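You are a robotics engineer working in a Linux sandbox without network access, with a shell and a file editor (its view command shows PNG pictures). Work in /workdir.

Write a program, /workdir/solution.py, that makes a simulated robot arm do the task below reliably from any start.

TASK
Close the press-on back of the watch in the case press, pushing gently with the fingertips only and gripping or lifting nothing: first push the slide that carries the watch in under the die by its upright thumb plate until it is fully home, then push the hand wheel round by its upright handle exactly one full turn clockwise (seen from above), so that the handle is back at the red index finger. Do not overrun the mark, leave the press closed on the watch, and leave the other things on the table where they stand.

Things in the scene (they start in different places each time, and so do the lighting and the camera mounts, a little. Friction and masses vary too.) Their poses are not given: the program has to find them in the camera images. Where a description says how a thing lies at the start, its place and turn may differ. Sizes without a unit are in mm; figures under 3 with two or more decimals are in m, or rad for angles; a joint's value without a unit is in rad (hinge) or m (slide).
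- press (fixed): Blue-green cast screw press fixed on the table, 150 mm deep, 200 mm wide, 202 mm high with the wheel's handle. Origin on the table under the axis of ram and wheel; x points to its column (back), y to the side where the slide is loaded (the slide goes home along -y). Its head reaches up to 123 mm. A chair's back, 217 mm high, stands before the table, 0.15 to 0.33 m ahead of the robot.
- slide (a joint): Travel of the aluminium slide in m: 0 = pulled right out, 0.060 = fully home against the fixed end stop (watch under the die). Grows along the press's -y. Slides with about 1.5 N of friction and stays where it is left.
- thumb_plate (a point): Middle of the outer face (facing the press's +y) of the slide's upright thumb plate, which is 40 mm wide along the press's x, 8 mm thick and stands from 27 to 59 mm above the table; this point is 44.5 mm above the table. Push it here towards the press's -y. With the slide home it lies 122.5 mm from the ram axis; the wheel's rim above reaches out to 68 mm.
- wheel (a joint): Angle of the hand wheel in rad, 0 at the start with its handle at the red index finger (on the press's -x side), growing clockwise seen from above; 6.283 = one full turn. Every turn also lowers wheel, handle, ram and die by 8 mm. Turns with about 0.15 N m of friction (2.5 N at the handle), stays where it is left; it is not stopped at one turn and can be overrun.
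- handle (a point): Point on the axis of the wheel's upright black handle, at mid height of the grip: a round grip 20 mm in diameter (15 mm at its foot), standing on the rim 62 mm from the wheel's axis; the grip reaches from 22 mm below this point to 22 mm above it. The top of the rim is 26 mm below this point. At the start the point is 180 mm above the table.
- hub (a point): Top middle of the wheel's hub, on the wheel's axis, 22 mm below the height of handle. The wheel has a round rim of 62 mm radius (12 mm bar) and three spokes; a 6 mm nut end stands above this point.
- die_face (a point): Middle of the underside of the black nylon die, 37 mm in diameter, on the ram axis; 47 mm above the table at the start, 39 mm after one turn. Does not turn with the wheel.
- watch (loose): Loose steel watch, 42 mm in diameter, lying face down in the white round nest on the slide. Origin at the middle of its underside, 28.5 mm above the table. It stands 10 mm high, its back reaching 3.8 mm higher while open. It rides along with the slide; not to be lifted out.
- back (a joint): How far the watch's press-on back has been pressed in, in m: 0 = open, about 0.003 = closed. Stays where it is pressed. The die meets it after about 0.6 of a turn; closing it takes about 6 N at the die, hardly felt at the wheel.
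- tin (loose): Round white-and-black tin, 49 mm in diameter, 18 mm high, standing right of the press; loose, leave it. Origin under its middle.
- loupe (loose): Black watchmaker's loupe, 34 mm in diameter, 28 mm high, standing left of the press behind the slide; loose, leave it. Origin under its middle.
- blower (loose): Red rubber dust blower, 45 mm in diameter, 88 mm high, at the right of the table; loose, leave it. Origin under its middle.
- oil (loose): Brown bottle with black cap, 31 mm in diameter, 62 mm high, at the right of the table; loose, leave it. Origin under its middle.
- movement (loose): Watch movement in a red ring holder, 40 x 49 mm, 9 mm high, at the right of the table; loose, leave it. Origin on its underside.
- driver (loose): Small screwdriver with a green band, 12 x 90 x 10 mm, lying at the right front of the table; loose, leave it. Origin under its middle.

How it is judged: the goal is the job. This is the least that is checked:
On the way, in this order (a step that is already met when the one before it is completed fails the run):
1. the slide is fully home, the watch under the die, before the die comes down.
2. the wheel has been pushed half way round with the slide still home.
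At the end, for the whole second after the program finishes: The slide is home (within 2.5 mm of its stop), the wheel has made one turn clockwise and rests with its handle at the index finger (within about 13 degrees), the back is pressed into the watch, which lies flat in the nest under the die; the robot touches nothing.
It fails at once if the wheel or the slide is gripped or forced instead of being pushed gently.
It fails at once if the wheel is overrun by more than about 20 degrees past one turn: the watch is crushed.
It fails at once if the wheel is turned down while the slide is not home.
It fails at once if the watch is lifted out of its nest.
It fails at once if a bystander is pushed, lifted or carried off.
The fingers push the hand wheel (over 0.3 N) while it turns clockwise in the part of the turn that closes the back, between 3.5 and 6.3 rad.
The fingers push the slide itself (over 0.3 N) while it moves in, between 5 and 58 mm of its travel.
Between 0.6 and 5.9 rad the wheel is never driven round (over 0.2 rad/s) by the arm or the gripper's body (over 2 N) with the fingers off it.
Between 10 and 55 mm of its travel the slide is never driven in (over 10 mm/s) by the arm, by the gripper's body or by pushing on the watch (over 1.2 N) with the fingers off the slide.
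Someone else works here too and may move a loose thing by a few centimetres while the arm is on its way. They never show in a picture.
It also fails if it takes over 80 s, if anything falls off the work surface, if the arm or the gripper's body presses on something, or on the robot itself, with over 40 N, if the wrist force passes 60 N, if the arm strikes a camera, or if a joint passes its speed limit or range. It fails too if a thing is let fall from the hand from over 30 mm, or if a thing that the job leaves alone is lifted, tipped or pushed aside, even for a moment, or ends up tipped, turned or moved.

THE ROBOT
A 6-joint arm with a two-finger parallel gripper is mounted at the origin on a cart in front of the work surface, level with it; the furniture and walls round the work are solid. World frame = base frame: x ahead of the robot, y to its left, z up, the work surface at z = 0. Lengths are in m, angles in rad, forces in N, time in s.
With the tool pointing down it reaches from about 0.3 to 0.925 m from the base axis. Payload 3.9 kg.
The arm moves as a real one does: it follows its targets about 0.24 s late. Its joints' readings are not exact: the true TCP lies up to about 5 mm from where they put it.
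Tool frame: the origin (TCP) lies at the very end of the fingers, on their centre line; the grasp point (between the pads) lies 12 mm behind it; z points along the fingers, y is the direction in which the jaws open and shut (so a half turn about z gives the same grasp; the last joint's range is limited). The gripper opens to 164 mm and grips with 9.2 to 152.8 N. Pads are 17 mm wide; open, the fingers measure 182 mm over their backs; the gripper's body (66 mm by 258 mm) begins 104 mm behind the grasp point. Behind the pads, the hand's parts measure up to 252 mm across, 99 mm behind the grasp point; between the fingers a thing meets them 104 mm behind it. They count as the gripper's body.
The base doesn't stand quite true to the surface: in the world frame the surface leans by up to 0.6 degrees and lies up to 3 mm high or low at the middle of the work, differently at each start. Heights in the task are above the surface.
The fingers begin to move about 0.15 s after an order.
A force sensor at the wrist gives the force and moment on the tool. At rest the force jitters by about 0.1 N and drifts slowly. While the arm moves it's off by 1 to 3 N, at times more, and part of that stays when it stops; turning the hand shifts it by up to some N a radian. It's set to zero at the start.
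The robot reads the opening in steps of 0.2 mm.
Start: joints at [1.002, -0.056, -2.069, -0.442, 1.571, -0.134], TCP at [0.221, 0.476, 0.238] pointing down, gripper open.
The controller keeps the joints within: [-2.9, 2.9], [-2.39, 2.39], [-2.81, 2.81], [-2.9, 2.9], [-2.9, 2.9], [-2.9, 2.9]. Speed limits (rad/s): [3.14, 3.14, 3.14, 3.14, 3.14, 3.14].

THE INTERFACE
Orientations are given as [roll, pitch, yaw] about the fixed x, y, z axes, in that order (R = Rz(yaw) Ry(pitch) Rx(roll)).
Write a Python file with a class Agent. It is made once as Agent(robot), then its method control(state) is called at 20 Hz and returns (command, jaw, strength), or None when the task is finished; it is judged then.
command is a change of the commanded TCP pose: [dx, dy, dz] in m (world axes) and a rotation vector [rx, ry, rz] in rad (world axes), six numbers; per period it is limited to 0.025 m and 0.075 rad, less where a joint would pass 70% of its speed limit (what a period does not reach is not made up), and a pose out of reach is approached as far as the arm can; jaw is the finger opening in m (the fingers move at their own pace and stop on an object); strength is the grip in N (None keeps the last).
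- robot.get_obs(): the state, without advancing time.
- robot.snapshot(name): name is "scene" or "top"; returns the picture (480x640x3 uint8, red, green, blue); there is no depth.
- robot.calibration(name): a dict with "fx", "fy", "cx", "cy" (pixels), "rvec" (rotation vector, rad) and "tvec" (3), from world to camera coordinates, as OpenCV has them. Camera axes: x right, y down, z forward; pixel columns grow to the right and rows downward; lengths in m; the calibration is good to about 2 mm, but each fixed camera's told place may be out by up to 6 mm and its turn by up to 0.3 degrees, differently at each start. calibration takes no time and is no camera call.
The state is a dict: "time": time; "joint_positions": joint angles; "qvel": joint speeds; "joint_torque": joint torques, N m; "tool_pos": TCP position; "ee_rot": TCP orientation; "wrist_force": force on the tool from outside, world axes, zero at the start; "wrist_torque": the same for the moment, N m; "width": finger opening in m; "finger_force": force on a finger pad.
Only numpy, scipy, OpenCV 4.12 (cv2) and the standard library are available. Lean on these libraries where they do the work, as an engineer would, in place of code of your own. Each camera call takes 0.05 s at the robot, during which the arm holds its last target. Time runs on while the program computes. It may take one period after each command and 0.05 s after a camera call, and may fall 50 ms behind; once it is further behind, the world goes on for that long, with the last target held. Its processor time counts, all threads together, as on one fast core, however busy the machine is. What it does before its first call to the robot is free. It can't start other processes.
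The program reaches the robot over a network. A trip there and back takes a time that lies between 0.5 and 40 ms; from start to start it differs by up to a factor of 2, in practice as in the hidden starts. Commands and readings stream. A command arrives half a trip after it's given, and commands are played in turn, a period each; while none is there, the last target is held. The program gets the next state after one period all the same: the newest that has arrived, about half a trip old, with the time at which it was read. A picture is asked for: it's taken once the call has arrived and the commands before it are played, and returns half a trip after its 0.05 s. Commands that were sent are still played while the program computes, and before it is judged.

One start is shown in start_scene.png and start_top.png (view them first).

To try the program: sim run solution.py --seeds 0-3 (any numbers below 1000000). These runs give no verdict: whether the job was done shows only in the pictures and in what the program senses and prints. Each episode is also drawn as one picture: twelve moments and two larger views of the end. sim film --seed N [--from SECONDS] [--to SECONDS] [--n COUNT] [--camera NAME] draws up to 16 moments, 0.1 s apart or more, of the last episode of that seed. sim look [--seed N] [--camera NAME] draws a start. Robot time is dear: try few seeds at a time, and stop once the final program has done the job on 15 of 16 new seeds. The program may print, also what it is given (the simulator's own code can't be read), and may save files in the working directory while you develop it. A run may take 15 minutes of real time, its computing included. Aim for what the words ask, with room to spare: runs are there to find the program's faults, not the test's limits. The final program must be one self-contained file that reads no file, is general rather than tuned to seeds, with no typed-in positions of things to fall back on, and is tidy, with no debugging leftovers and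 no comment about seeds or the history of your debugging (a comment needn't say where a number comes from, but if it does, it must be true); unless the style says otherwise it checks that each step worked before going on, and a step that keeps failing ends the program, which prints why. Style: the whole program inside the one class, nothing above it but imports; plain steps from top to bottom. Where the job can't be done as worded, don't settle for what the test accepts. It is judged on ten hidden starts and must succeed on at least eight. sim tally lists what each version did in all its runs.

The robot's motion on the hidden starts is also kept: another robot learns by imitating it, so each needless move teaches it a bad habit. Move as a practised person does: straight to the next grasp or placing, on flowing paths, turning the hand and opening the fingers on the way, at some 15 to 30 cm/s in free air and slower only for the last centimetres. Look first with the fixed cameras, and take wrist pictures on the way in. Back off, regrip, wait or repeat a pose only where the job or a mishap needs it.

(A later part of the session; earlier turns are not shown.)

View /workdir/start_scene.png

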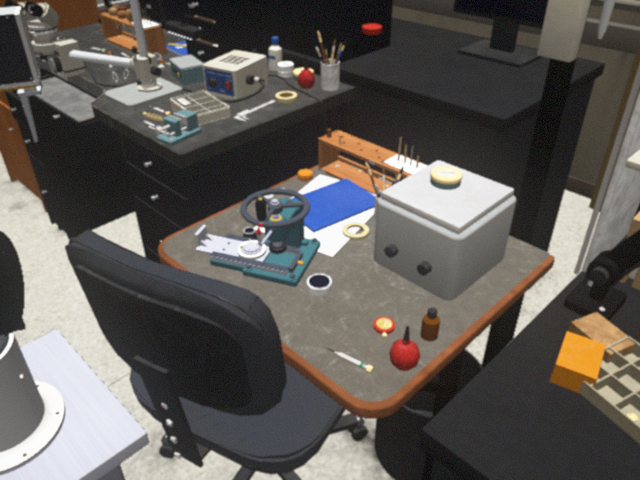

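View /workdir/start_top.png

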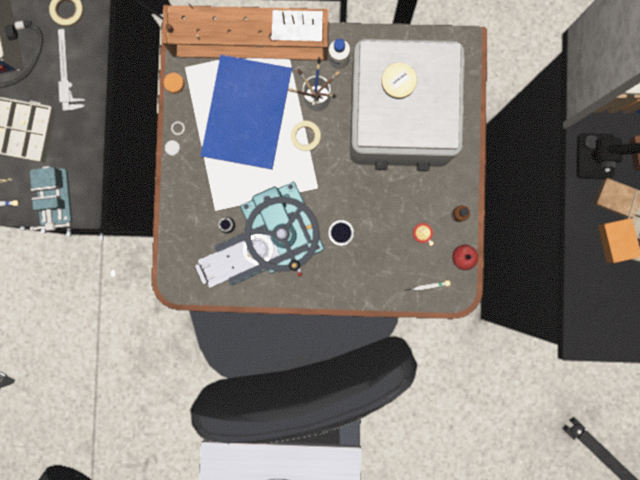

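```bash
cd /workdir; cat > ex1.py <<'E'
import numpy as np, cv2, pickle
from scipy.spatial.transform import Rotation as Rot
class Agent:
    def __init__(s, robot):
        s.r=robot; s.log=[]; s.pics=[]; s.g=s.run()
    def control(s,st):
        s.st=st
        c=next(s.g,None)
        s.log.append((st,s.p.copy(),s.yaw))
        if c is None: pickle.dump((s.log,s.pics,{n:s.r.calibration(n) for n in('top','scene')}),open('/workdir/ex1.pkl','wb'))
        return c
    def step(s,p,yaw):
        d=np.r_[p-s.p,0,0,yaw-s.yaw]; s.p=np.array(p);s.yaw=yaw
        return d,0.,20.
    def go(s,p,yaw,T,lin=False):
        p0,y0=s.p.copy(),s.yaw;n=int(T*20)
        for i in range(1,n+1):
            u=i/n
            if not lin:u=u*u*(3-2*u)
            yield s.step(p0+(p-p0)*u,y0+(yaw-y0)*u)
    def snap(s):
        yield from s.go(s.p,s.yaw,.6)
        s.pics.append((s.st,s.r.snapshot('top'),s.r.snapshot('scene')))
    def run(s):
        s.p=np.array(s.st['tool_pos']);s.yaw=s.st['ee_rot'][2]
        hub=np.array([.5605,-.035,0]);a=np.radians(26.3)
        ex=np.array([np.cos(a),np.sin(a),0]);ey=np.array([-ex[1],ex[0],0]);ez=np.array([0,0,1.])
        Y=a+np.pi/2
        yield from s.go(hub+ey*.215+ez*.15,Y,2.); yield from s.snap()
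        yield from s.go(hub+ey*.215+ez*.041,Y,1.); yield from s.snap()
        yield from s.go(hub+ey*.15+ez*.041,Y,1.6,True); yield from s.snap()
        f0=s.st['wrist_force']@ey
        while s.st['wrist_force']@ey-f0<4 and (s.p-hub)@ey>.115: yield s.step(s.p-ey*.0004,Y)
        yield from s.snap()
        yield from s.go(s.p+ey*.02,Y,.5)
        yield from s.go(s.p*[1,1,0]+ez*.24,Y,1.2); yield from s.snap()
        yield from s.go(hub-ex*.062-ey*.04+ez*.24,Y,1.2); yield from s.snap()
        yield from s.go(hub-ex*.062-ey*.04+ez*.178,Y,.7); yield from s.snap()
        yield from s.go(hub-ex*.062-ey*.0+ez*.178,Y,1.5,True); yield from s.snap()
E
sim run ex1.py --seeds 0; python3 - <<'E'
import pickle,numpy as np,cv2
log,pics,cal=pickle.load(open('ex1.pkl','rb'))
hub=np.array([.5605,-.035,0]);a=np.radians(26.3)
R=np.array([[np.cos(a),np.sin(a),0],[-np.sin(a),np.cos(a),0],[0,0,1]])
np.set_printoptions(suppress=True,linewidth=200)
for st,p,y in log:
    if st['time']<4 and int(st['time']*20)%4: continue
    print('%.2f'%st['time'],(R@(p-hub)*1e3).round(1),(R@(st['tool_pos']-hub)*1e3).round(1),(R@st['wrist_force']).round(1),round(st['width'],3),round(st['joint_positions'][5],2),st['finger_force'])
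for k,n in((1,'T'),(2,'S')):
    L=[p[k][:400,50:450,::-1] for p in pics]
    cv2.imwrite(n+'.png',cv2.resize(np.vstack([np.hstack(L[:4]),np.hstack(L[4:])]),None,fx=1.25,fy=1.25,interpolation=cv2.INTER_CUBIC))
E
ls pics
```

View /workdir/T.png

View /workdir/S.png

```text
seed 0: ran (19.86 s)
  peaks (forces smoothed over 0.04 s; joint_speed as a share of its limit): {'wrist_N': 23.03, 'joint_speed': 0.41}
seed 0 drawn, picture: /workdir/pics/film_13_0.png
1 run
0.00 [-77.9 607.7 237.9] [-78.1 608.4 238. ] [0. 0. 0.] 0.164 -0.13 0.0
0.04 [-77.5 605.5 237.4] [-78.1 608.4 238. ] [ 0.2 -0.3  0.1] 0.164 -0.13 0.0
0.24 [-73.3 584.5 232.7] [-77.6 606.9 238.1] [-0.4  1.   0.1] 0.157 -0.14 0.0
0.44 [-65.9 546.9 224.3] [-74.6 593.2 235.1] [-0.5  1.   0.5] 0.128 -0.2 0.0
0.64 [-56.1 497.5 213.2] [-68.3 563.7 228.6] [-0.2  1.8  0.5] 0.098 -0.32 0.0
0.84 [-44.9 441.1 200.6] [-59.2 520.8 219. ] [-0.6  0.4 -0. ] 0.069 -0.51 0.0
1.04 [-33.2 382.3 187.4] [-48.3 468.7 207.3] [-0.1  0.9  0.5] 0.039 -0.74 0.0
1.24 [-22.  325.8 174.8] [-36.6 412.  194.9] [-0.8  1.2  0.1] 0.009 -0.99 0.0
1.44 [-12.2 276.5 163.8] [-25.2 355.2 182.5] [-0.7 -0.6 -0.3] 0.0 -1.24 0.0
1.64 [ -4.7 238.9 155.3] [-15.1 303.  170.8] [-0.  -0.4  1. ] 0.0 -1.47 0.0
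1.84 [ -0.6 217.9 150.6] [ -8.  260.2 160.6] [-0.8 -0.4 -0.6] 0.0 -1.66 0.0
2.04 [ -0. 215. 150.] [ -3.3 231.5 153.7] [-0.2 -0.8 -0.5] 0.0 -1.78 0.0
2.24 [ -0. 215. 150.] [ -1.  219.4 151.2] [-0.9 -0.2 -0. ] 0.0 -1.83 0.0
2.44 [ -0. 215. 150.] [ -0.  216.2 150.6] [-0.9  0.5 -0.3] 0.0 -1.84 0.0
2.83 [ -0.  215.  143.4] [  0.3 215.3 150.4] [-0.9  0.3 -0.2] 0.0 -1.85 0.0
3.02 [ -0.  215.  119.3] [  1.6 214.9 147.5] [-0.8 -0.   1.3] 0.0 -1.85 0.0
3.23 [ -0.  215.   87.4] [  1.3 215.  130.1] [-1.1 -0.3  1. ] 0.0 -1.85 0.0
3.42 [ -0. 215.  58.] [  1.6 214.9 102.6] [-1.1  0.2  0.4] 0.0 -1.85 0.0
3.62 [ -0.  215.   41.8] [  1.5 214.9  73.2] [-1.2  0.1 -1. ] 0.0 -1.85 0.0
3.83 [ -0. 215.  41.] [  1.  215.   51.8] [-0.7  0.  -0.8] 0.0 -1.85 0.0
4.03 [ -0. 215.  41.] [  0.6 215.1  43.9] [-0.8  0.7 -0.2] 0.0 -1.85 0.0
4.08 [ -0. 215.  41.] [  0.6 215.1  43.2] [-0.8  0.4 -0.1] 0.0 -1.85 0.0
4.12 [ -0. 215.  41.] [  0.6 215.1  42.7] [-0.9  0.2 -0.1] 0.0 -1.85 0.0
4.17 [ -0. 215.  41.] [  0.6 215.1  42.4] [-0.8  0.4 -0. ] 0.0 -1.85 0.0
4.22 [ -0. 215.  41.] [  0.5 215.1  42.1] [-0.7  0.2  0. ] 0.0 -1.85 0.0
4.28 [ -0. 215.  41.] [  0.5 215.1  42. ] [-0.5  0.2  0.1] 0.0 -1.85 0.0
4.33 [ -0. 213.  41.] [  0.5 215.2  41.8] [-0.8  0.3 -0.3] 0.0 -1.85 0.0
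4.51 [  0.  210.9  41. ] [  0.4 215.2  41.6] [-0.8  0.2 -0.2] 0.0 -1.85 0.0
4.56 [  0.  208.9  41. ] [  0.4 215.2  41.6] [-0.5  0.7 -0.1] 0.0 -1.85 0.0
4.61 [ -0.  206.9  41. ] [  0.3 214.9  41.5] [-0.8  0.8 -0. ] 0.0 -1.85 0.0
4.66 [ -0.  204.8  41. ] [  0.2 214.2  41.4] [-0.8  0.5  0. ] 0.0 -1.85 0.0
4.71 [  0.  202.8  41. ] [ -0.  213.2  41.3] [-0.9  0.5  0.2] 0.0 -1.85 0.0
4.76 [  0.  200.8  41. ] [ -0.2 211.9  41.1] [-0.9  0.3 -0.3] 0.0 -1.85 0.0
4.81 [  0.  198.8  41. ] [ -0.3 210.3  41.1] [-1.3  0.4 -0.3] 0.0 -1.86 0.0
4.86 [  0.  196.7  41. ] [ -0.2 208.6  41.2] [-0.9  0.2 -0.2] 0.0 -1.86 0.0
4.91 [ -0.  194.7  41. ] [ -0.  206.7  41.3] [-0.5  0.2 -0.2] 0.0 -1.86 0.0
4.96 [ -0.  192.7  41. ] [  0.1 204.8  41.3] [-0.9  0.5 -0.1] 0.0 -1.87 0.0
5.01 [  0.  190.6  41. ] [  0.1 202.8  41.3] [-0.8  0.2 -0.2] 0.0 -1.87 0.0
5.06 [  0.  188.6  41. ] [  0.2 200.9  41.4] [-0.8  0.1 -0.3] 0.0 -1.87 0.0
5.11 [  0.  186.6  41. ] [  0.3 198.8  41.4] [-1.3  0.4 -0.1] 0.0 -1.88 0.0
5.16 [  0.  184.5  41. ] [  0.3 196.9  41.4] [-1.6  0.4 -0.5] 0.0 -1.88 0.0
5.21 [ -0.  182.5  41. ] [  0.3 194.8  41.4] [-1.   0.1 -0.2] 0.0 -1.89 0.0
5.26 [ -0.  180.5  41. ] [  0.3 192.8  41.4] [-0.9 -0.   0.1] 0.0 -1.89 0.0
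5.31 [  0.  178.4  41. ] [  0.4 190.8  41.4] [-0.7  0.1 -0.6] 0.0 -1.89 0.0
5.36 [  0.  176.4  41. ] [  0.4 188.8  41.4] [-0.8  0.6  0.2] 0.0 -1.9 0.0
5.41 [  0.  174.4  41. ] [  0.4 186.9  41.4] [-1.3  2.4  0.8] 0.0 -1.9 0.8127757720649242
5.46 [  0.  172.3  41. ] [  0.3 184.9  41.4] [-1.7  1.9  0.9] 0.0 -1.91 0.8317744173109531
5.51 [  0.  170.3  41. ] [  0.4 182.9  41.4] [-1.6  1.8  0.8] 0.0 -1.91 0.8317749202251434
5.56 [  0.  168.3  41. ] [  0.3 180.9  41.4] [-1.4  2.   1. ] 0.0 -1.91 0.8318029157817364
5.61 [  0.  166.2  41. ] [  0.3 178.8  41.4] [-1.4  2.3  0.9] 0.0 -1.92 0.8319105394184589
5.66 [  0.  164.2  41. ] [  0.3 176.8  41.4] [-1.4  1.9  0.7] 0.0 -1.92 0.8309571258723736
5.71 [  0.  162.2  41. ] [  0.3 174.7  41.4] [-1.5  1.5  0.7] 0.0 -1.92 0.8316515944898129
5.76 [  0.  160.2  41. ] [  0.3 172.7  41.4] [-1.7  1.9  0.4] 0.0 -1.93 0.8307864144444466
5.81 [  0.  158.1  41. ] [  0.3 170.7  41.4] [-1.5  2.3  0.2] 0.0 -1.93 0.831205453723669
5.86 [  0.  156.1  41. ] [  0.3 168.6  41.4] [-1.6  2.   0.2] 0.0 -1.94 0.8310524001717567
5.91 [  0.  154.1  41. ] [  0.3 166.6  41.4] [-1.8  1.9  0.1] 0.0 -1.94 0.8304661698639393
5.96 [  0. 152.  41.] [  0.3 164.6  41.4] [-1.7  2.  -0.1] 0.0 -1.94 0.830883365124464
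6.01 [  0. 150.  41.] [  0.3 162.5  41.4] [-1.7  2.4 -0.1] 0.0 -1.95 0.8309890888631344
6.06 [  0. 150.  41.] [  0.3 160.5  41.3] [-1.8  2.1 -0.4] 0.0 -1.95 0.8305051177740097
6.11 [  0. 150.  41.] [  0.3 158.5  41.3] [-2.   2.2 -0.4] 0.0 -1.96 0.8314919471740723
6.16 [  0. 150.  41.] [  0.3 156.5  41.3] [-2.2  1.9 -0.7] 0.0 -1.96 0.7995576225221157
6.21 [  0. 150.  41.] [  0.3 154.8  41.3] [-2.2  1.4 -1. ] 0.0 -1.96 0.7808680459856987
6.26 [  0. 150.  41.] [  0.2 153.5  41.3] [-2.1  1.5 -1.5] 0.0 -1.96 0.7638404332101345
6.31 [  0. 150.  41.] [  0.3 152.5  41.3] [-2.1  1.8 -1.4] 0.0 -1.97 0.7611723057925701
6.36 [  0. 150.  41.] [  0.3 151.8  41.4] [-1.7  1.7 -1.3] 0.0 -1.97 0.7563876919448376
6.41 [  0. 150.  41.] [  0.3 151.3  41.4] [-1.6  1.7 -1.2] 0.0 -1.97 0.7535941153764725
6.46 [  0. 150.  41.] [  0.3 151.   41.4] [-1.7  1.8 -1.4] 0.0 -1.97 0.7544924318790436
6.51 [  0. 150.  41.] [  0.3 150.8  41.4] [-2.   1.8 -1.2] 0.0 -1.97 0.7520047388970852
6.56 [  0. 150.  41.] [  0.3 150.6  41.4] [-1.9  1.7 -1.4] 0.0 -1.97 0.7499600574374199
6.61 [  0. 150.  41.] [  0.3 150.5  41.4] [-1.5  2.  -1.5] 0.0 -1.97 0.7506415620446205
6.66 [  0.  149.6  41. ] [  0.3 150.4  41.4] [-1.5  2.  -1.3] 0.0 -1.97 0.7503773085772991
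6.84 [  0.  149.2  41. ] [  0.3 150.3  41.4] [-1.6  2.1 -1.7] 0.0 -1.97 0.7493263855576515
6.89 [  0.  148.8  41. ] [  0.4 150.3  41.5] [-1.7  1.9 -1. ] 0.0 -1.97 0.7550255209207535
6.94 [  0.  148.4  41. ] [  0.4 150.2  41.5] [-1.7  2.2 -1.4] 0.0 -1.97 0.7606311142444611
6.99 [  0. 148.  41.] [  0.4 150.   41.5] [-1.6  2.1 -1.1] 0.0 -1.97 0.7606118358671665
7.04 [  0.  147.6  41. ] [  0.4 149.8  41.5] [-1.7  2.2 -0.9] 0.0 -1.97 0.7656789757311344
7.09 [  0.  147.2  41. ] [  0.4 149.5  41.5] [-1.9  2.3 -1.2] 0.0 -1.97 0.7625688426196575
7.14 [  0.  146.8  41. ] [  0.4 149.2  41.5] [-1.6  2.1 -0.8] 0.0 -1.97 0.7652436196804047
7.19 [  0.  146.4  41. ] [  0.4 148.9  41.5] [-1.5  2.1 -0.8] 0.0 -1.97 0.7655473239719868
7.24 [  0. 146.  41.] [  0.4 148.5  41.5] [-1.3  2.1 -1.2] 0.0 -1.97 0.7666937448084354
7.29 [  0.  145.6  41. ] [  0.4 148.1  41.5] [-1.7  2.2 -1.2] 0.0 -1.97 0.7651779055595398
7.34 [  0.  145.2  41. ] [  0.4 147.8  41.5] [-1.6  1.7 -1.1] 0.0 -1.97 0.7667800225317478
7.39 [  0.  144.8  41. ] [  0.4 147.4  41.5] [-1.6  1.9 -0.8] 0.0 -1.98 0.7660851627588272
7.44 [  0.  144.4  41. ] [  0.4 147.   41.5] [-1.7  1.9 -1.2] 0.0 -1.98 0.7654745690524578
7.49 [  0. 144.  41.] [  0.4 146.6  41.5] [-1.4  1.9 -0.9] 0.0 -1.98 0.7667063735425472
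7.54 [  0.  143.6  41. ] [  0.4 146.2  41.5] [-1.   2.2 -1. ] 0.0 -1.98 0.7661321572959423
7.59 [  0.  143.2  41. ] [  0.4 145.8  41.5] [-1.3  1.9 -1.1] 0.0 -1.98 0.7663819380104542
7.64 [  0.  142.8  41. ] [  0.4 145.4  41.5] [-1.2  2.  -1.1] 0.0 -1.98 0.7660861685872078
7.69 [  0.  142.4  41. ] [  0.4 145.   41.5] [-1.   2.1 -1.1] 0.0 -1.98 0.766090638935566
7.74 [  0. 142.  41.] [  0.4 144.6  41.5] [-1.2  2.1 -1.1] 0.0 -1.98 0.7654771953821182
7.79 [  0.  141.6  41. ] [  0.3 144.2  41.5] [-1.1  2.1 -1.3] 0.0 -1.98 0.7662021741271019
7.84 [  0.  141.2  41. ] [  0.4 143.8  41.5] [-1.2  1.9 -1. ] 0.0 -1.98 0.7662183791399002
7.89 [  0.  140.8  41. ] [  0.4 143.4  41.5] [-1.1  1.9 -1. ] 0.0 -1.98 0.7659740746021271
7.94 [  0.  140.4  41. ] [  0.3 143.   41.5] [-1.2  2.1 -1. ] 0.0 -1.98 0.7655061967670918
7.99 [  0. 140.  41.] [  0.4 142.6  41.5] [-1.6  1.8 -1.2] 0.0 -1.98 0.7661755196750164
8.04 [  0.  139.6  41. ] [  0.3 142.2  41.5] [-1.3  2.1 -1.1] 0.0 -1.98 0.7662107236683369
8.09 [  0.  139.2  41. ] [  0.4 141.8  41.5] [-1.2  2.2 -1. ] 0.0 -1.99 0.76643206179142
8.14 [  0.  138.8  41. ] [  0.3 141.4  41.5] [-1.3  2.  -0.9] 0.0 -1.99 0.7656794786453247
8.19 [  0.  138.4  41. ] [  0.4 141.   41.5] [-1.2  2.  -0.9] 0.0 -1.99 0.764742661267519
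8.24 [  0. 138.  41.] [  0.4 140.6  41.5] [-1.5  1.9 -0.9] 0.0 -1.99 0.7652507163584232
8.29 [  0.  137.6  41. ] [  0.4 140.2  41.5] [-1.3  1.9 -1.2] 0.0 -1.99 0.7653011754155159
8.34 [  0.  137.2  41. ] [  0.3 139.8  41.4] [-1.6  2.  -0.7] 0.0 -1.99 0.7663386315107346
8.39 [  0.  136.8  41. ] [  0.4 139.4  41.5] [-1.7  1.8 -1. ] 0.0 -1.99 0.7660318538546562
8.44 [  0.  136.4  41. ] [  0.3 139.   41.5] [-1.7  2.1 -1.1] 0.0 -1.99 0.765699427574873
8.49 [  0. 136.  41.] [  0.3 138.6  41.5] [-1.3  1.8 -1.2] 0.0 -1.99 0.7658939436078072
8.54 [  0.  135.6  41. ] [  0.3 138.2  41.4] [-1.2  1.9 -1.2] 0.0 -1.99 0.766859594732523
8.59 [  0.  135.2  41. ] [  0.3 137.8  41.4] [-1.4  1.9 -1.4] 0.0 -1.99 0.7658876292407513
8.64 [  0.  134.8  41. ] [  0.4 137.4  41.5] [-1.6  1.8 -1.4] 0.0 -1.99 0.765487477183342
8.69 [  0.  134.4  41. ] [  0.3 137.   41.4] [-1.5  2.  -1.3] 0.0 -1.99 0.7663500308990479
8.74 [  0. 134.  41.] [  0.3 136.6  41.5] [-1.4  1.8 -1.3] 0.0 -2.0 0.7656453922390938
8.79 [  0.  133.6  41. ] [  0.3 136.2  41.4] [-1.2  1.8 -1.5] 0.0 -2.0 0.7657035067677498
8.84 [  0.  133.2  41. ] [  0.3 135.8  41.4] [-1.4  2.  -1.5] 0.0 -2.0 0.7660425268113613
8.89 [  0.  132.8  41. ] [  0.3 135.4  41.4] [-1.5  2.  -1.4] 0.0 -2.0 0.7666674815118313
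8.94 [  0.  132.4  41. ] [  0.3 135.   41.4] [-1.4  1.8 -1.6] 0.0 -2.0 0.765379685908556
8.99 [  0. 132.  41.] [  0.3 134.6  41.4] [-1.6  1.9 -1.3] 0.0 -2.0 0.7659941911697388
9.04 [  0.  131.6  41. ] [  0.3 134.2  41.4] [-1.7  1.9 -1.5] 0.0 -2.0 0.7658125832676888
9.09 [  0.  131.2  41. ] [  0.3 133.8  41.4] [-1.9  2.  -1.5] 0.0 -2.0 0.7662173174321651
9.14 [  0.  130.8  41. ] [  0.3 133.4  41.4] [-1.4  2.  -1.4] 0.0 -2.0 0.7661730609834194
9.19 [  0.  130.4  41. ] [  0.3 133.   41.4] [-1.7  1.7 -1.5] 0.0 -2.0 0.7664063572883606
9.24 [  0. 130.  41.] [  0.3 132.6  41.4] [-1.6  2.  -1.7] 0.0 -2.0 0.7658810913562775
9.29 [  0.  129.6  41. ] [  0.3 132.2  41.4] [-1.4  1.7 -1.4] 0.0 -2.0 0.7665534876286983
9.34 [  0.  129.2  41. ] [  0.3 131.8  41.4] [-1.4  1.9 -1.3] 0.0 -2.0 0.7651967369019985
9.39 [  0.  128.8  41. ] [  0.3 131.4  41.5] [-1.7  2.2 -1.4] 0.0 -2.0 0.7666518911719322
9.44 [  0.  128.4  41. ] [  0.3 131.   41.4] [-1.8  2.1 -1.1] 0.0 -2.01 0.7656828872859478
9.49 [  0. 128.  41.] [  0.3 130.6  41.4] [-1.8  1.8 -1.6] 0.0 -2.01 0.7653345912694931
9.54 [  0.  127.6  41. ] [  0.3 130.2  41.4] [-1.5  1.8 -1.8] 0.0 -2.01 0.7650620117783546
9.59 [  0.  127.2  41. ] [  0.3 129.8  41.4] [-1.6  1.8 -1.4] 0.0 -2.01 0.7657703384757042
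9.64 [  0.  126.8  41. ] [  0.3 129.4  41.5] [-1.6  1.4 -1.5] 0.0 -2.01 0.7660715281963348
9.69 [  0.  126.4  41. ] [  0.3 129.   41.4] [-1.6  1.8 -1.5] 0.0 -2.01 0.7655767165124416
9.74 [  0. 126.  41.] [  0.3 128.6  41.4] [-2.   1.9 -1.6] 0.0 -2.01 0.7661880925297737
9.79 [  0. 126.  41.] [  0.3 128.6  41.4] [-3.9  6.8  2.6] 0.0 -2.01 3.2636314630508423
9.84 [  0. 126.  41.] [  0.4 128.6  41.4] [-5.9  8.8  6.1] 0.0 -2.01 4.408708959817886
9.89 [  0. 126.  41.] [  0.4 128.6  41.3] [-7.9 10.8  8.6] 0.0 -2.01 5.413264185190201
9.94 [  0. 126.  41.] [  0.4 128.6  41.3] [-8.7 12.4 10.6] 0.0 -2.01 6.171215325593948
9.99 [  0. 126.  41.] [  0.4 128.6  41.3] [-9.8 13.5 12.1] 0.0 -2.01 6.721130758523941
10.04 [  0. 126.  41.] [  0.4 128.6  41.3] [-10.7  14.3  13.2] 0.0 -2.01 7.110402435064316
10.09 [  0. 126.  41.] [  0.4 128.6  41.3] [-9.8 14.2 12. ] 0.0 -2.01 7.083121240139008
10.14 [  0. 126.  41.] [  0.4 128.6  41.3] [-10.5  15.   13. ] 0.0 -2.01 7.353226460386679
10.19 [  0. 126.  41.] [  0.5 128.6  41.3] [-10.3  15.1  13.5] 0.0 -2.01 7.481290280109079
10.24 [  0. 126.  41.] [  0.5 128.6  41.3] [-10.7  15.1  13.7] 0.0 -2.01 7.565909023367112
10.29 [  0. 126.  41.] [  0.5 128.6  41.3] [-10.9  15.1  13.7] 0.0 -2.01 7.622434314007478
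10.34 [  0. 126.  41.] [  0.5 128.6  41.3] [-10.9  15.3  13.8] 0.0 -2.01 7.655088231717855
10.39 [  0.  126.6  41. ] [  0.5 128.6  41.3] [-10.9  15.5  13.6] 0.0 -2.01 7.68322228530451
10.57 [  0.  128.1  41. ] [  0.5 128.6  41.3] [-11.2  15.4  14. ] 0.0 -2.01 7.723247822177655
10.62 [  0.  130.3  41. ] [  0.5 128.6  41.3] [-11.1  15.6  14.2] 0.0 -2.01 7.720423980254054
10.67 [  0. 133.  41.] [  0.5 128.6  41.3] [-10.9  15.5  14. ] 0.0 -2.01 7.7168908480553
10.72 [  0. 136.  41.] [  0.5 128.6  41.3] [-8.4 11.8  9.6] 0.0 -2.01 5.945342481136322
10.77 [  0. 139.  41.] [  0.5 128.6  41.3] [-6.1  7.1  5.9] 0.0 -2.01 3.507015109062195
10.82 [  0.  141.7  41. ] [  0.4 128.6  41.3] [-2.   0.7 -1. ] 0.0 -2.01 0.37238068878650665
10.87 [  0.  143.9  41. ] [  0.8 129.2  41.6] [-0.9 -0.7  0.4] 0.0 -2.01 0.0
10.92 [  0.  145.4  41. ] [  1.  131.   41.6] [-0.4 -0.4 -0.1] 0.0 -2.0 0.0
10.97 [  0. 146.  41.] [  0.8 133.3  41.5] [-0.6  0.1 -0.2] 0.0 -2.0 0.0
11.02 [  0. 146.  42.] [  0.6 135.8  41.4] [-0.8 -0.  -0.1] 0.0 -2.0 0.0
11.07 [  0.  146.   44.9] [  0.5 138.2  41.4] [-0.7  0.5 -0.3] 0.0 -1.99 0.0
11.12 [  0.  146.   49.6] [  0.4 140.2  41.4] [-1.4  0.4 -0.4] 0.0 -1.99 0.0
11.17 [  0.  146.   55.7] [  0.4 141.8  41.7] [-1.6  0.9 -1.1] 0.0 -1.98 0.0
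11.22 [  0.  146.   63.3] [  0.7 143.   42.7] [-1.   0.9 -1.3] 0.0 -1.98 0.0
11.27 [  0.  146.   72.1] [  0.3 144.   44. ] [-0.6  0.4 -0.5] 0.0 -1.98 0.0
11.32 [  0.  146.   81.9] [ -0.4 145.   46.1] [-1.7  0.4 -1.7] 0.0 -1.98 0.0
11.37 [  0.  146.   92.6] [ -0.7 145.6  49.7] [-1.4  0.4 -1.4] 0.0 -1.98 0.0
11.42 [  0. 146. 104.] [ -0.5 145.8  54.7] [-1.2 -0.3 -1.9] 0.0 -1.98 0.0
11.47 [  0.  146.  115.9] [ -0.3 145.9  60.8] [-1.1  0.3 -2. ] 0.0 -1.98 0.0
11.52 [  0.  146.  128.1] [ -0.1 145.9  68.1] [-1.   0.2 -1.5] 0.0 -1.98 0.0
11.57 [  0.  146.  140.5] [  0.1 146.   76.4] [-1.   0.5 -1.2] 0.0 -1.98 0.0
11.62 [  0.  146.  152.9] [  0.3 145.9  85.6] [-1.4  0.1 -0.8] 0.0 -1.98 0.0
11.67 [  0.  146.  165.1] [  0.6 145.8  95.6] [-1.2 -0.2 -0.4] 0.0 -1.98 0.0
11.72 [  0. 146. 177.] [  0.8 145.8 106.3] [-1.1 -0.2 -0.3] 0.0 -1.98 0.0
11.77 [  0.  146.  188.4] [  1.1 145.7 117.4] [-1.1 -0.1 -0.5] 0.0 -1.98 0.0
11.82 [  0.  146.  199.1] [  1.3 145.6 128.9] [-1.5  0.  -0.2] 0.0 -1.98 0.0
11.87 [  0.  146.  208.9] [  1.5 145.5 140.6] [-1.7  0.4 -0.2] 0.0 -1.98 0.0
11.92 [  0.  146.  217.7] [  1.6 145.5 152.3] [-0.1 -0.3  0.5] 0.0 -1.98 0.0
11.97 [  0.  146.  225.3] [  1.6 145.5 163.8] [-0.8  0.  -0.3] 0.0 -1.98 0.0
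12.02 [  0.  146.  231.4] [  1.6 145.5 175. ] [-1.1 -0.3 -0.3] 0.0 -1.98 0.0
12.07 [  0.  146.  236.1] [  1.6 145.5 185.8] [-0.5 -0.2  0.3] 0.0 -1.98 0.0
12.12 [  0. 146. 239.] [  1.5 145.6 195.8] [-0.6 -0.1  0.6] 0.0 -1.98 0.0
12.17 [  0. 146. 240.] [  1.4 145.6 205. ] [-1.   0.2  0.1] 0.0 -1.98 0.0
12.22 [  0. 146. 240.] [  1.2 145.7 213.2] [-1.1  0.1  1.3] 0.0 -1.98 0.0
12.27 [  0. 146. 240.] [  1.1 145.8 220.2] [-1.1  0.6  0.8] 0.0 -1.98 0.0
12.32 [  0. 146. 240.] [  0.9 145.8 225.8] [-0.5  0.4  0.9] 0.0 -1.98 0.0
12.37 [  0. 146. 240.] [  0.7 145.9 230. ] [-0.7  0.4  0.8] 0.0 -1.98 0.0
12.42 [  0. 146. 240.] [  0.5 146.  233.1] [-1.2  0.8  0.3] 0.0 -1.98 0.0
12.47 [  0. 146. 240.] [  0.4 146.1 235.2] [-0.7  0.8  0.6] 0.0 -1.98 0.0
12.52 [  0. 146. 240.] [  0.3 146.2 236.7] [-0.4  0.4 -0. ] 0.0 -1.98 0.0
12.57 [  0. 146. 240.] [  0.2 146.2 237.8] [-0.5  0.6  0. ] 0.0 -1.98 0.0
12.62 [  0. 146. 240.] [  0.2 146.2 238.5] [-0.7  0.3  0.2] 0.0 -1.98 0.0
12.67 [  0. 146. 240.] [  0.2 146.3 239. ] [-1.1  0.3 -0.1] 0.0 -1.98 0.0
12.72 [  0. 146. 240.] [  0.2 146.3 239.4] [-0.8  0.4 -0.3] 0.0 -1.98 0.0
12.77 [  0. 146. 240.] [  0.2 146.3 239.7] [-0.7  0.2 -0. ] 0.0 -1.98 0.0
12.82 [ -0.3 145.1 240. ] [  0.2 146.3 239.9] [-0.7  0.3 -0.3] 0.0 -1.98 0.0
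13.00 [ -1.2 142.3 240. ] [  0.3 146.2 240.3] [-0.6  0.1 -0.2] 0.0 -1.98 0.0
13.05 [ -2.7 138.  240. ] [  0.3 146.2 240.3] [-0.7  0.1 -0.1] 0.0 -1.98 0.0
13.10 [ -4.6 132.2 240. ] [  0.3 146.2 240.3] [-0.4  0.8 -0.3] 0.0 -1.98 0.0
13.15 [ -7.  125.1 240. ] [  0.2 145.8 240.4] [-0.2  0.8 -0.2] 0.0 -1.98 0.0
13.20 [ -9.7 116.9 240. ] [ -0.2 144.4 240.5] [-0.5  1.3  0.2] 0.0 -1.98 0.0
13.25 [-12.7 107.8 240. ] [ -0.9 141.9 240.6] [-0.6  1.5 -0.2] 0.0 -1.99 0.0
13.30 [-16.1  97.8 240. ] [ -2.  138.2 240.7] [-0.3  1.1 -0.5] 0.0 -2.0 0.0
13.35 [-19.6  87.1 240. ] [ -3.4 133.4 240.9] [-0.1  1.2  0.3] 0.0 -2.01 0.0
13.40 [-23.3  76.  240. ] [ -5.3 127.4 240.9] [-0.5  1.5 -0. ] 0.0 -2.02 0.0
13.45 [-27.1  64.6 240. ] [ -7.5 120.4 240.9] [-0.3  1.8  0.8] 0.0 -2.03 0.0
13.50 [-31.  53. 240.] [-10.2 112.6 240.9] [-0.4  1.4 -0.2] 0.0 -2.05 0.0
13.55 [-34.9  41.4 240. ] [-13.3 103.9 240.9] [-0.7  1.5 -0.1] 0.0 -2.07 0.0
13.60 [-38.7  30.  240. ] [-16.5  94.6 240.8] [-0.8  1.1 -0.6] 0.0 -2.09 0.0
13.65 [-42.4  18.9 240. ] [-19.8  84.6 240.8] [-1.   1.1 -0.4] 0.0 -2.11 0.0
13.70 [-45.9   8.2 240. ] [-23.3  74.1 240.7] [-0.7  0.5 -0.2] 0.0 -2.13 0.0
13.75 [-49.3  -1.8 240. ] [-26.9  63.4 240.7] [-0.8  0.9  0.1] 0.0 -2.15 0.0
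13.80 [-52.3 -10.9 240. ] [-30.5  52.5 240.6] [-1.6 -0.2  0.5] 0.0 -2.17 0.0
13.85 [-55.  -19.1 240. ] [-34.1  41.6 240.6] [-1.1  0.6  0.4] 0.0 -2.19 0.0
13.90 [-57.4 -26.2 240. ] [-37.7  30.9 240.6] [-1.7 -0.1  0.1] 0.0 -2.21 0.0
13.95 [-59.3 -32.  240. ] [-41.2  20.5 240.6] [-1.8  0.4  0.4] 0.0 -2.23 0.0
14.00 [-60.8 -36.3 240. ] [-44.5  10.5 240.6] [-0.7  0.2  0.6] 0.0 -2.25 0.0
14.05 [-61.7 -39.1 240. ] [-47.7   1.2 240.7] [-1.1  0.3  0. ] 0.0 -2.27 0.0
14.10 [-62. -40. 240.] [-50.6  -7.2 240.7] [-1.2 -0.1  0.9] 0.0 -2.29 0.0
14.15 [-62. -40. 240.] [-53.2 -14.7 240.6] [-0.9  0.2 -0.1] 0.0 -2.3 0.0
14.20 [-62. -40. 240.] [-55.4 -21.2 240.7] [-1.1 -0.6 -0.1] 0.0 -2.31 0.0
14.25 [-62. -40. 240.] [-57.1 -26.4 240.6] [-1.  -0.9 -0. ] 0.0 -2.32 0.0
14.30 [-62. -40. 240.] [-58.4 -30.3 240.6] [-1.  -0.4  0. ] 0.0 -2.33 0.0
14.35 [-62. -40. 240.] [-59.4 -33.1 240.5] [-0.9 -0.4 -0.1] 0.0 -2.34 0.0
14.40 [-62. -40. 240.] [-60.1 -35.1 240.5] [-0.9 -0.8 -0.2] 0.0 -2.34 0.0
14.45 [-62. -40. 240.] [-60.6 -36.5 240.5] [-1.1 -0.  -0.1] 0.0 -2.34 0.0
14.50 [-62. -40. 240.] [-60.9 -37.5 240.5] [-0.7  0.3  0.1] 0.0 -2.34 0.0
14.55 [-62. -40. 240.] [-61.1 -38.1 240.5] [-1.   0.2 -0. ] 0.0 -2.34 0.0
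14.60 [-62. -40. 240.] [-61.2 -38.6 240.5] [-0.7  0.4 -0. ] 0.0 -2.35 0.0
14.65 [-62. -40. 240.] [-61.3 -38.9 240.5] [-1.   0.2 -0.2] 0.0 -2.35 0.0
14.70 [-62. -40. 240.] [-61.4 -39.1 240.5] [-0.8  0.1 -0.1] 0.0 -2.35 0.0
14.75 [-62.  -40.  239.1] [-61.4 -39.3 240.5] [-1.   0.3 -0.2] 0.0 -2.35 0.0
14.93 [-62.  -40.  236.6] [-61.5 -39.6 240.5] [-0.8  0.2 -0.2] 0.0 -2.35 0.0
14.98 [-62.  -40.  232.7] [-61.5 -39.6 240.5] [-0.9  0.5 -0.3] 0.0 -2.35 0.0
15.03 [-62.  -40.  227.7] [-61.4 -39.8 240.5] [-1.   0.3 -0.1] 0.0 -2.35 0.0
15.08 [-62.  -40.  221.9] [-61.  -40.2 240.5] [-0.8  0.6  1. ] 0.0 -2.35 0.0
15.13 [-62.  -40.  215.6] [-60.8 -40.4 239.5] [-1.1  0.5  1.3] 0.0 -2.35 0.0
15.18 [-62. -40. 209.] [-60.8 -40.5 237.2] [-0.6  0.6  1. ] 0.0 -2.35 0.0
15.23 [-62.  -40.  202.4] [-61.  -40.4 233.9] [-0.6  0.   0.6] 0.0 -2.35 0.0
15.28 [-62.  -40.  196.1] [-61.1 -40.3 229.8] [-0.6  0.3  0.6] 0.0 -2.35 0.0
15.33 [-62.  -40.  190.3] [-61.2 -40.2 224.9] [-1.   0.7 -0. ] 0.0 -2.35 0.0
15.38 [-62.  -40.  185.3] [-61.2 -40.2 219.6] [-1.2 -0.1  0.3] 0.0 -2.35 0.0
15.43 [-62.  -40.  181.4] [-61.2 -40.2 214. ] [-0.7  0.1  0.1] 0.0 -2.35 0.0
15.48 [-62.  -40.  178.9] [-61.2 -40.2 208.2] [-1.2  0.5  0.5] 0.0 -2.35 0.0
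15.53 [-62. -40. 178.] [-61.2 -40.2 202.6] [-1.1  0.2 -0.4] 0.0 -2.35 0.0
15.58 [-62. -40. 178.] [-61.3 -40.1 197.2] [-0.9 -0.2 -0.5] 0.0 -2.35 0.0
15.63 [-62. -40. 178.] [-61.4 -40.  192.5] [-0.4 -0.  -0.9] 0.0 -2.35 0.0
15.68 [-62. -40. 178.] [-61.5 -40.  188.5] [-0.2  0.1 -1. ] 0.0 -2.35 0.0
15.73 [-62. -40. 178.] [-61.5 -39.9 185.5] [-0.3  0.1 -0.6] 0.0 -2.35 0.0
15.78 [-62. -40. 178.] [-61.5 -39.9 183.4] [-0.5  0.4 -0.7] 0.0 -2.35 0.0
15.83 [-62. -40. 178.] [-61.5 -39.9 181.9] [-0.8  0.4 -0.3] 0.0 -2.35 0.0
15.88 [-62. -40. 178.] [-61.5 -39.9 180.9] [-0.7  0.3 -0.3] 0.0 -2.35 0.0
15.93 [-62. -40. 178.] [-61.5 -39.9 180.2] [-0.5  0.5 -0.1] 0.0 -2.35 0.0
15.98 [-62. -40. 178.] [-61.5 -39.9 179.7] [-0.6  0.6 -0.2] 0.0 -2.35 0.0
16.03 [-62. -40. 178.] [-61.6 -39.9 179.4] [-0.7  0.3  0.1] 0.0 -2.35 0.0
16.08 [-62. -40. 178.] [-61.6 -39.9 179.1] [-0.8  0.2 -0.1] 0.0 -2.35 0.0
16.13 [-62. -40. 178.] [-61.6 -39.9 179. ] [-0.9  0.5  0. ] 0.0 -2.35 0.0
16.18 [-62.  -38.7 178. ] [-61.6 -39.9 178.8] [-0.9  0.4  0. ] 0.0 -2.35 0.0
16.37 [-62.  -37.3 178. ] [-61.6 -39.8 178.6] [-0.9  0.3  0.2] 0.0 -2.35 0.0
16.42 [-62. -36. 178.] [-61.7 -39.8 178.6] [-0.9  0.1  0.3] 0.0 -2.35 0.0
16.47 [-62.  -34.7 178. ] [-61.8 -39.7 178.4] [-0.9  0.3  0.3] 0.0 -2.35 0.0
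16.52 [-62.  -33.3 178. ] [-62.  -39.4 178.1] [-0.8  0.2  0.1] 0.0 -2.35 0.0
16.57 [-62. -32. 178.] [-62.1 -38.7 177.8] [-0.6  0.2 -0.1] 0.0 -2.35 0.0
16.62 [-62.  -30.7 178. ] [-62.1 -37.8 177.8] [-1.   0.1 -0.1] 0.0 -2.34 0.0
16.67 [-62.  -29.3 178. ] [-62.1 -36.8 177.9] [-0.8  0.3  0.1] 0.0 -2.34 0.0
16.72 [-62. -28. 178.] [-62.  -35.6 178. ] [-0.8  0.7 -0.1] 0.0 -2.34 0.0
16.77 [-62.  -26.7 178. ] [-61.9 -34.4 178.1] [-1.1  0.2 -0.2] 0.0 -2.34 0.0
16.82 [-62.  -25.3 178. ] [-61.8 -33.1 178.2] [-0.6  0.2 -0.1] 0.0 -2.34 0.0
16.87 [-62. -24. 178.] [-61.8 -31.8 178.3] [-0.6  0.   0. ] 0.0 -2.34 0.0
16.92 [-62.  -22.7 178. ] [-61.7 -30.4 178.3] [-0.8 -0.  -0.1] 0.0 -2.33 0.0
16.97 [-62.  -21.3 178. ] [-61.7 -29.1 178.4] [-1.2 -0.1 -0.2] 0.0 -2.33 0.0
17.02 [-62. -20. 178.] [-61.7 -27.7 178.4] [-0.8  0.2  0.1] 0.0 -2.33 0.0
17.07 [-62.  -18.7 178. ] [-61.7 -26.4 178.4] [-0.9 -0.   0. ] 0.0 -2.33 0.0
17.12 [-62.  -17.3 178. ] [-61.7 -25.1 178.4] [-0.7  0.3  0.3] 0.0 -2.33 0.0
17.17 [-62. -16. 178.] [-61.6 -23.8 178.5] [-0.9  0.2  0.2] 0.0 -2.33 0.0
17.22 [-62.  -14.7 178. ] [-61.7 -22.4 178.4] [-0.8  0.1 -0.3] 0.0 -2.32 0.0
17.27 [-62.  -13.3 178. ] [-61.6 -21.1 178.5] [-0.8  0.  -0.2] 0.0 -2.32 0.0
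17.32 [-62. -12. 178.] [-61.7 -19.8 178.5] [-0.4 -2.  -1. ] 0.0 -2.32 1.5742814300756436
17.37 [-62.  -10.7 178. ] [-61.8 -18.8 178.5] [-0.8 -2.7 -1.9] 0.0 -2.32 1.235193793399958
17.42 [-62.   -9.3 178. ] [-61.9 -17.5 178.5] [-2.  -2.6 -1.7] 0.0 -2.32 1.3439826818648726
17.47 [-62.  -8. 178.] [-62.  -16.2 178.4] [-2.8 -3.1 -1.2] 0.0 -2.31 1.3791179309191648
17.52 [-62.   -6.7 178. ] [-62.1 -14.9 178.4] [-3.4 -2.6 -1.3] 0.0 -2.31 1.3910763886815403
17.57 [-62.   -5.3 178. ] [-62.1 -13.6 178.4] [-3.1 -2.1 -1.7] 0.0 -2.31 1.3634490918775555
17.62 [-62.  -4. 178.] [-62.1 -12.2 178.4] [-3.2 -2.4 -1.3] 0.0 -2.31 1.338574716792209
17.67 [-62.   -2.7 178. ] [-62.1 -10.9 178.4] [-3.5 -2.3 -1.1] 0.0 -2.31 1.3223719110101229
17.72 [-62.   -1.3 178. ] [-62.1  -9.5 178.4] [-3.2 -1.6 -1.4] 0.0 -2.3 1.3005737606908951
17.77 [-62.   0. 178.] [-62.   -8.1 178.4] [-3.3 -2.2 -1.8] 0.0 -2.3 1.298328835182474
17.82 [-62.   0. 178.] [-62.   -6.7 178.4] [-2.9 -2.3 -1.6] 0.0 -2.3 1.2920905388091342
17.87 [-62.   0. 178.] [-61.9  -5.2 178.4] [-2.3 -2.4 -2.3] 0.0 -2.3 1.3030770762634347
17.92 [-62.   0. 178.] [-61.8  -3.8 178.4] [-1.5 -2.  -2.6] 0.0 -2.3 1.3045440366840921
17.97 [-62.   0. 178.] [-61.6  -2.6 178.4] [-1.  -2.1 -2.5] 0.0 -2.29 1.3112559275032254
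18.02 [-62.   0. 178.] [-61.5  -1.7 178.4] [-0.7 -2.1 -2.8] 0.0 -2.29 1.3248044373176526
18.07 [-62.   0. 178.] [-61.5  -1.1 178.5] [ 0.1 -2.  -2.3] 0.0 -2.29 1.3484871677064802
18.12 [-62.   0. 178.] [-61.4  -0.6 178.5] [ 0.6 -2.4 -2.6] 0.0 -2.29 1.375843726855237
18.17 [-62.   0. 178.] [-61.4  -0.3 178.6] [ 0.8 -2.4 -2.7] 0.0 -2.29 1.3943935971474275
18.22 [-62.   0. 178.] [-61.4  -0.1 178.6] [ 0.7 -2.7 -2.5] 0.0 -2.29 1.4121145399985835
18.27 [-62.   0. 178.] [-61.4  -0.  178.6] [ 1.  -2.5 -2.6] 0.0 -2.29 1.4342191531613935
18.32 [-62.   0. 178.] [-61.4   0.1 178.6] [ 1.1 -3.  -2.4] 0.0 -2.29 1.4527796086622402
18.37 [-62.   0. 178.] [-61.4   0.1 178.6] [ 1.  -2.9 -2.3] 0.0 -2.29 1.4461710922478233
18.42 [-62.   0. 178.] [-61.4   0.2 178.6] [ 1.3 -2.9 -2.5] 0.0 -2.29 1.4689676751731895
film_13_0.png
```

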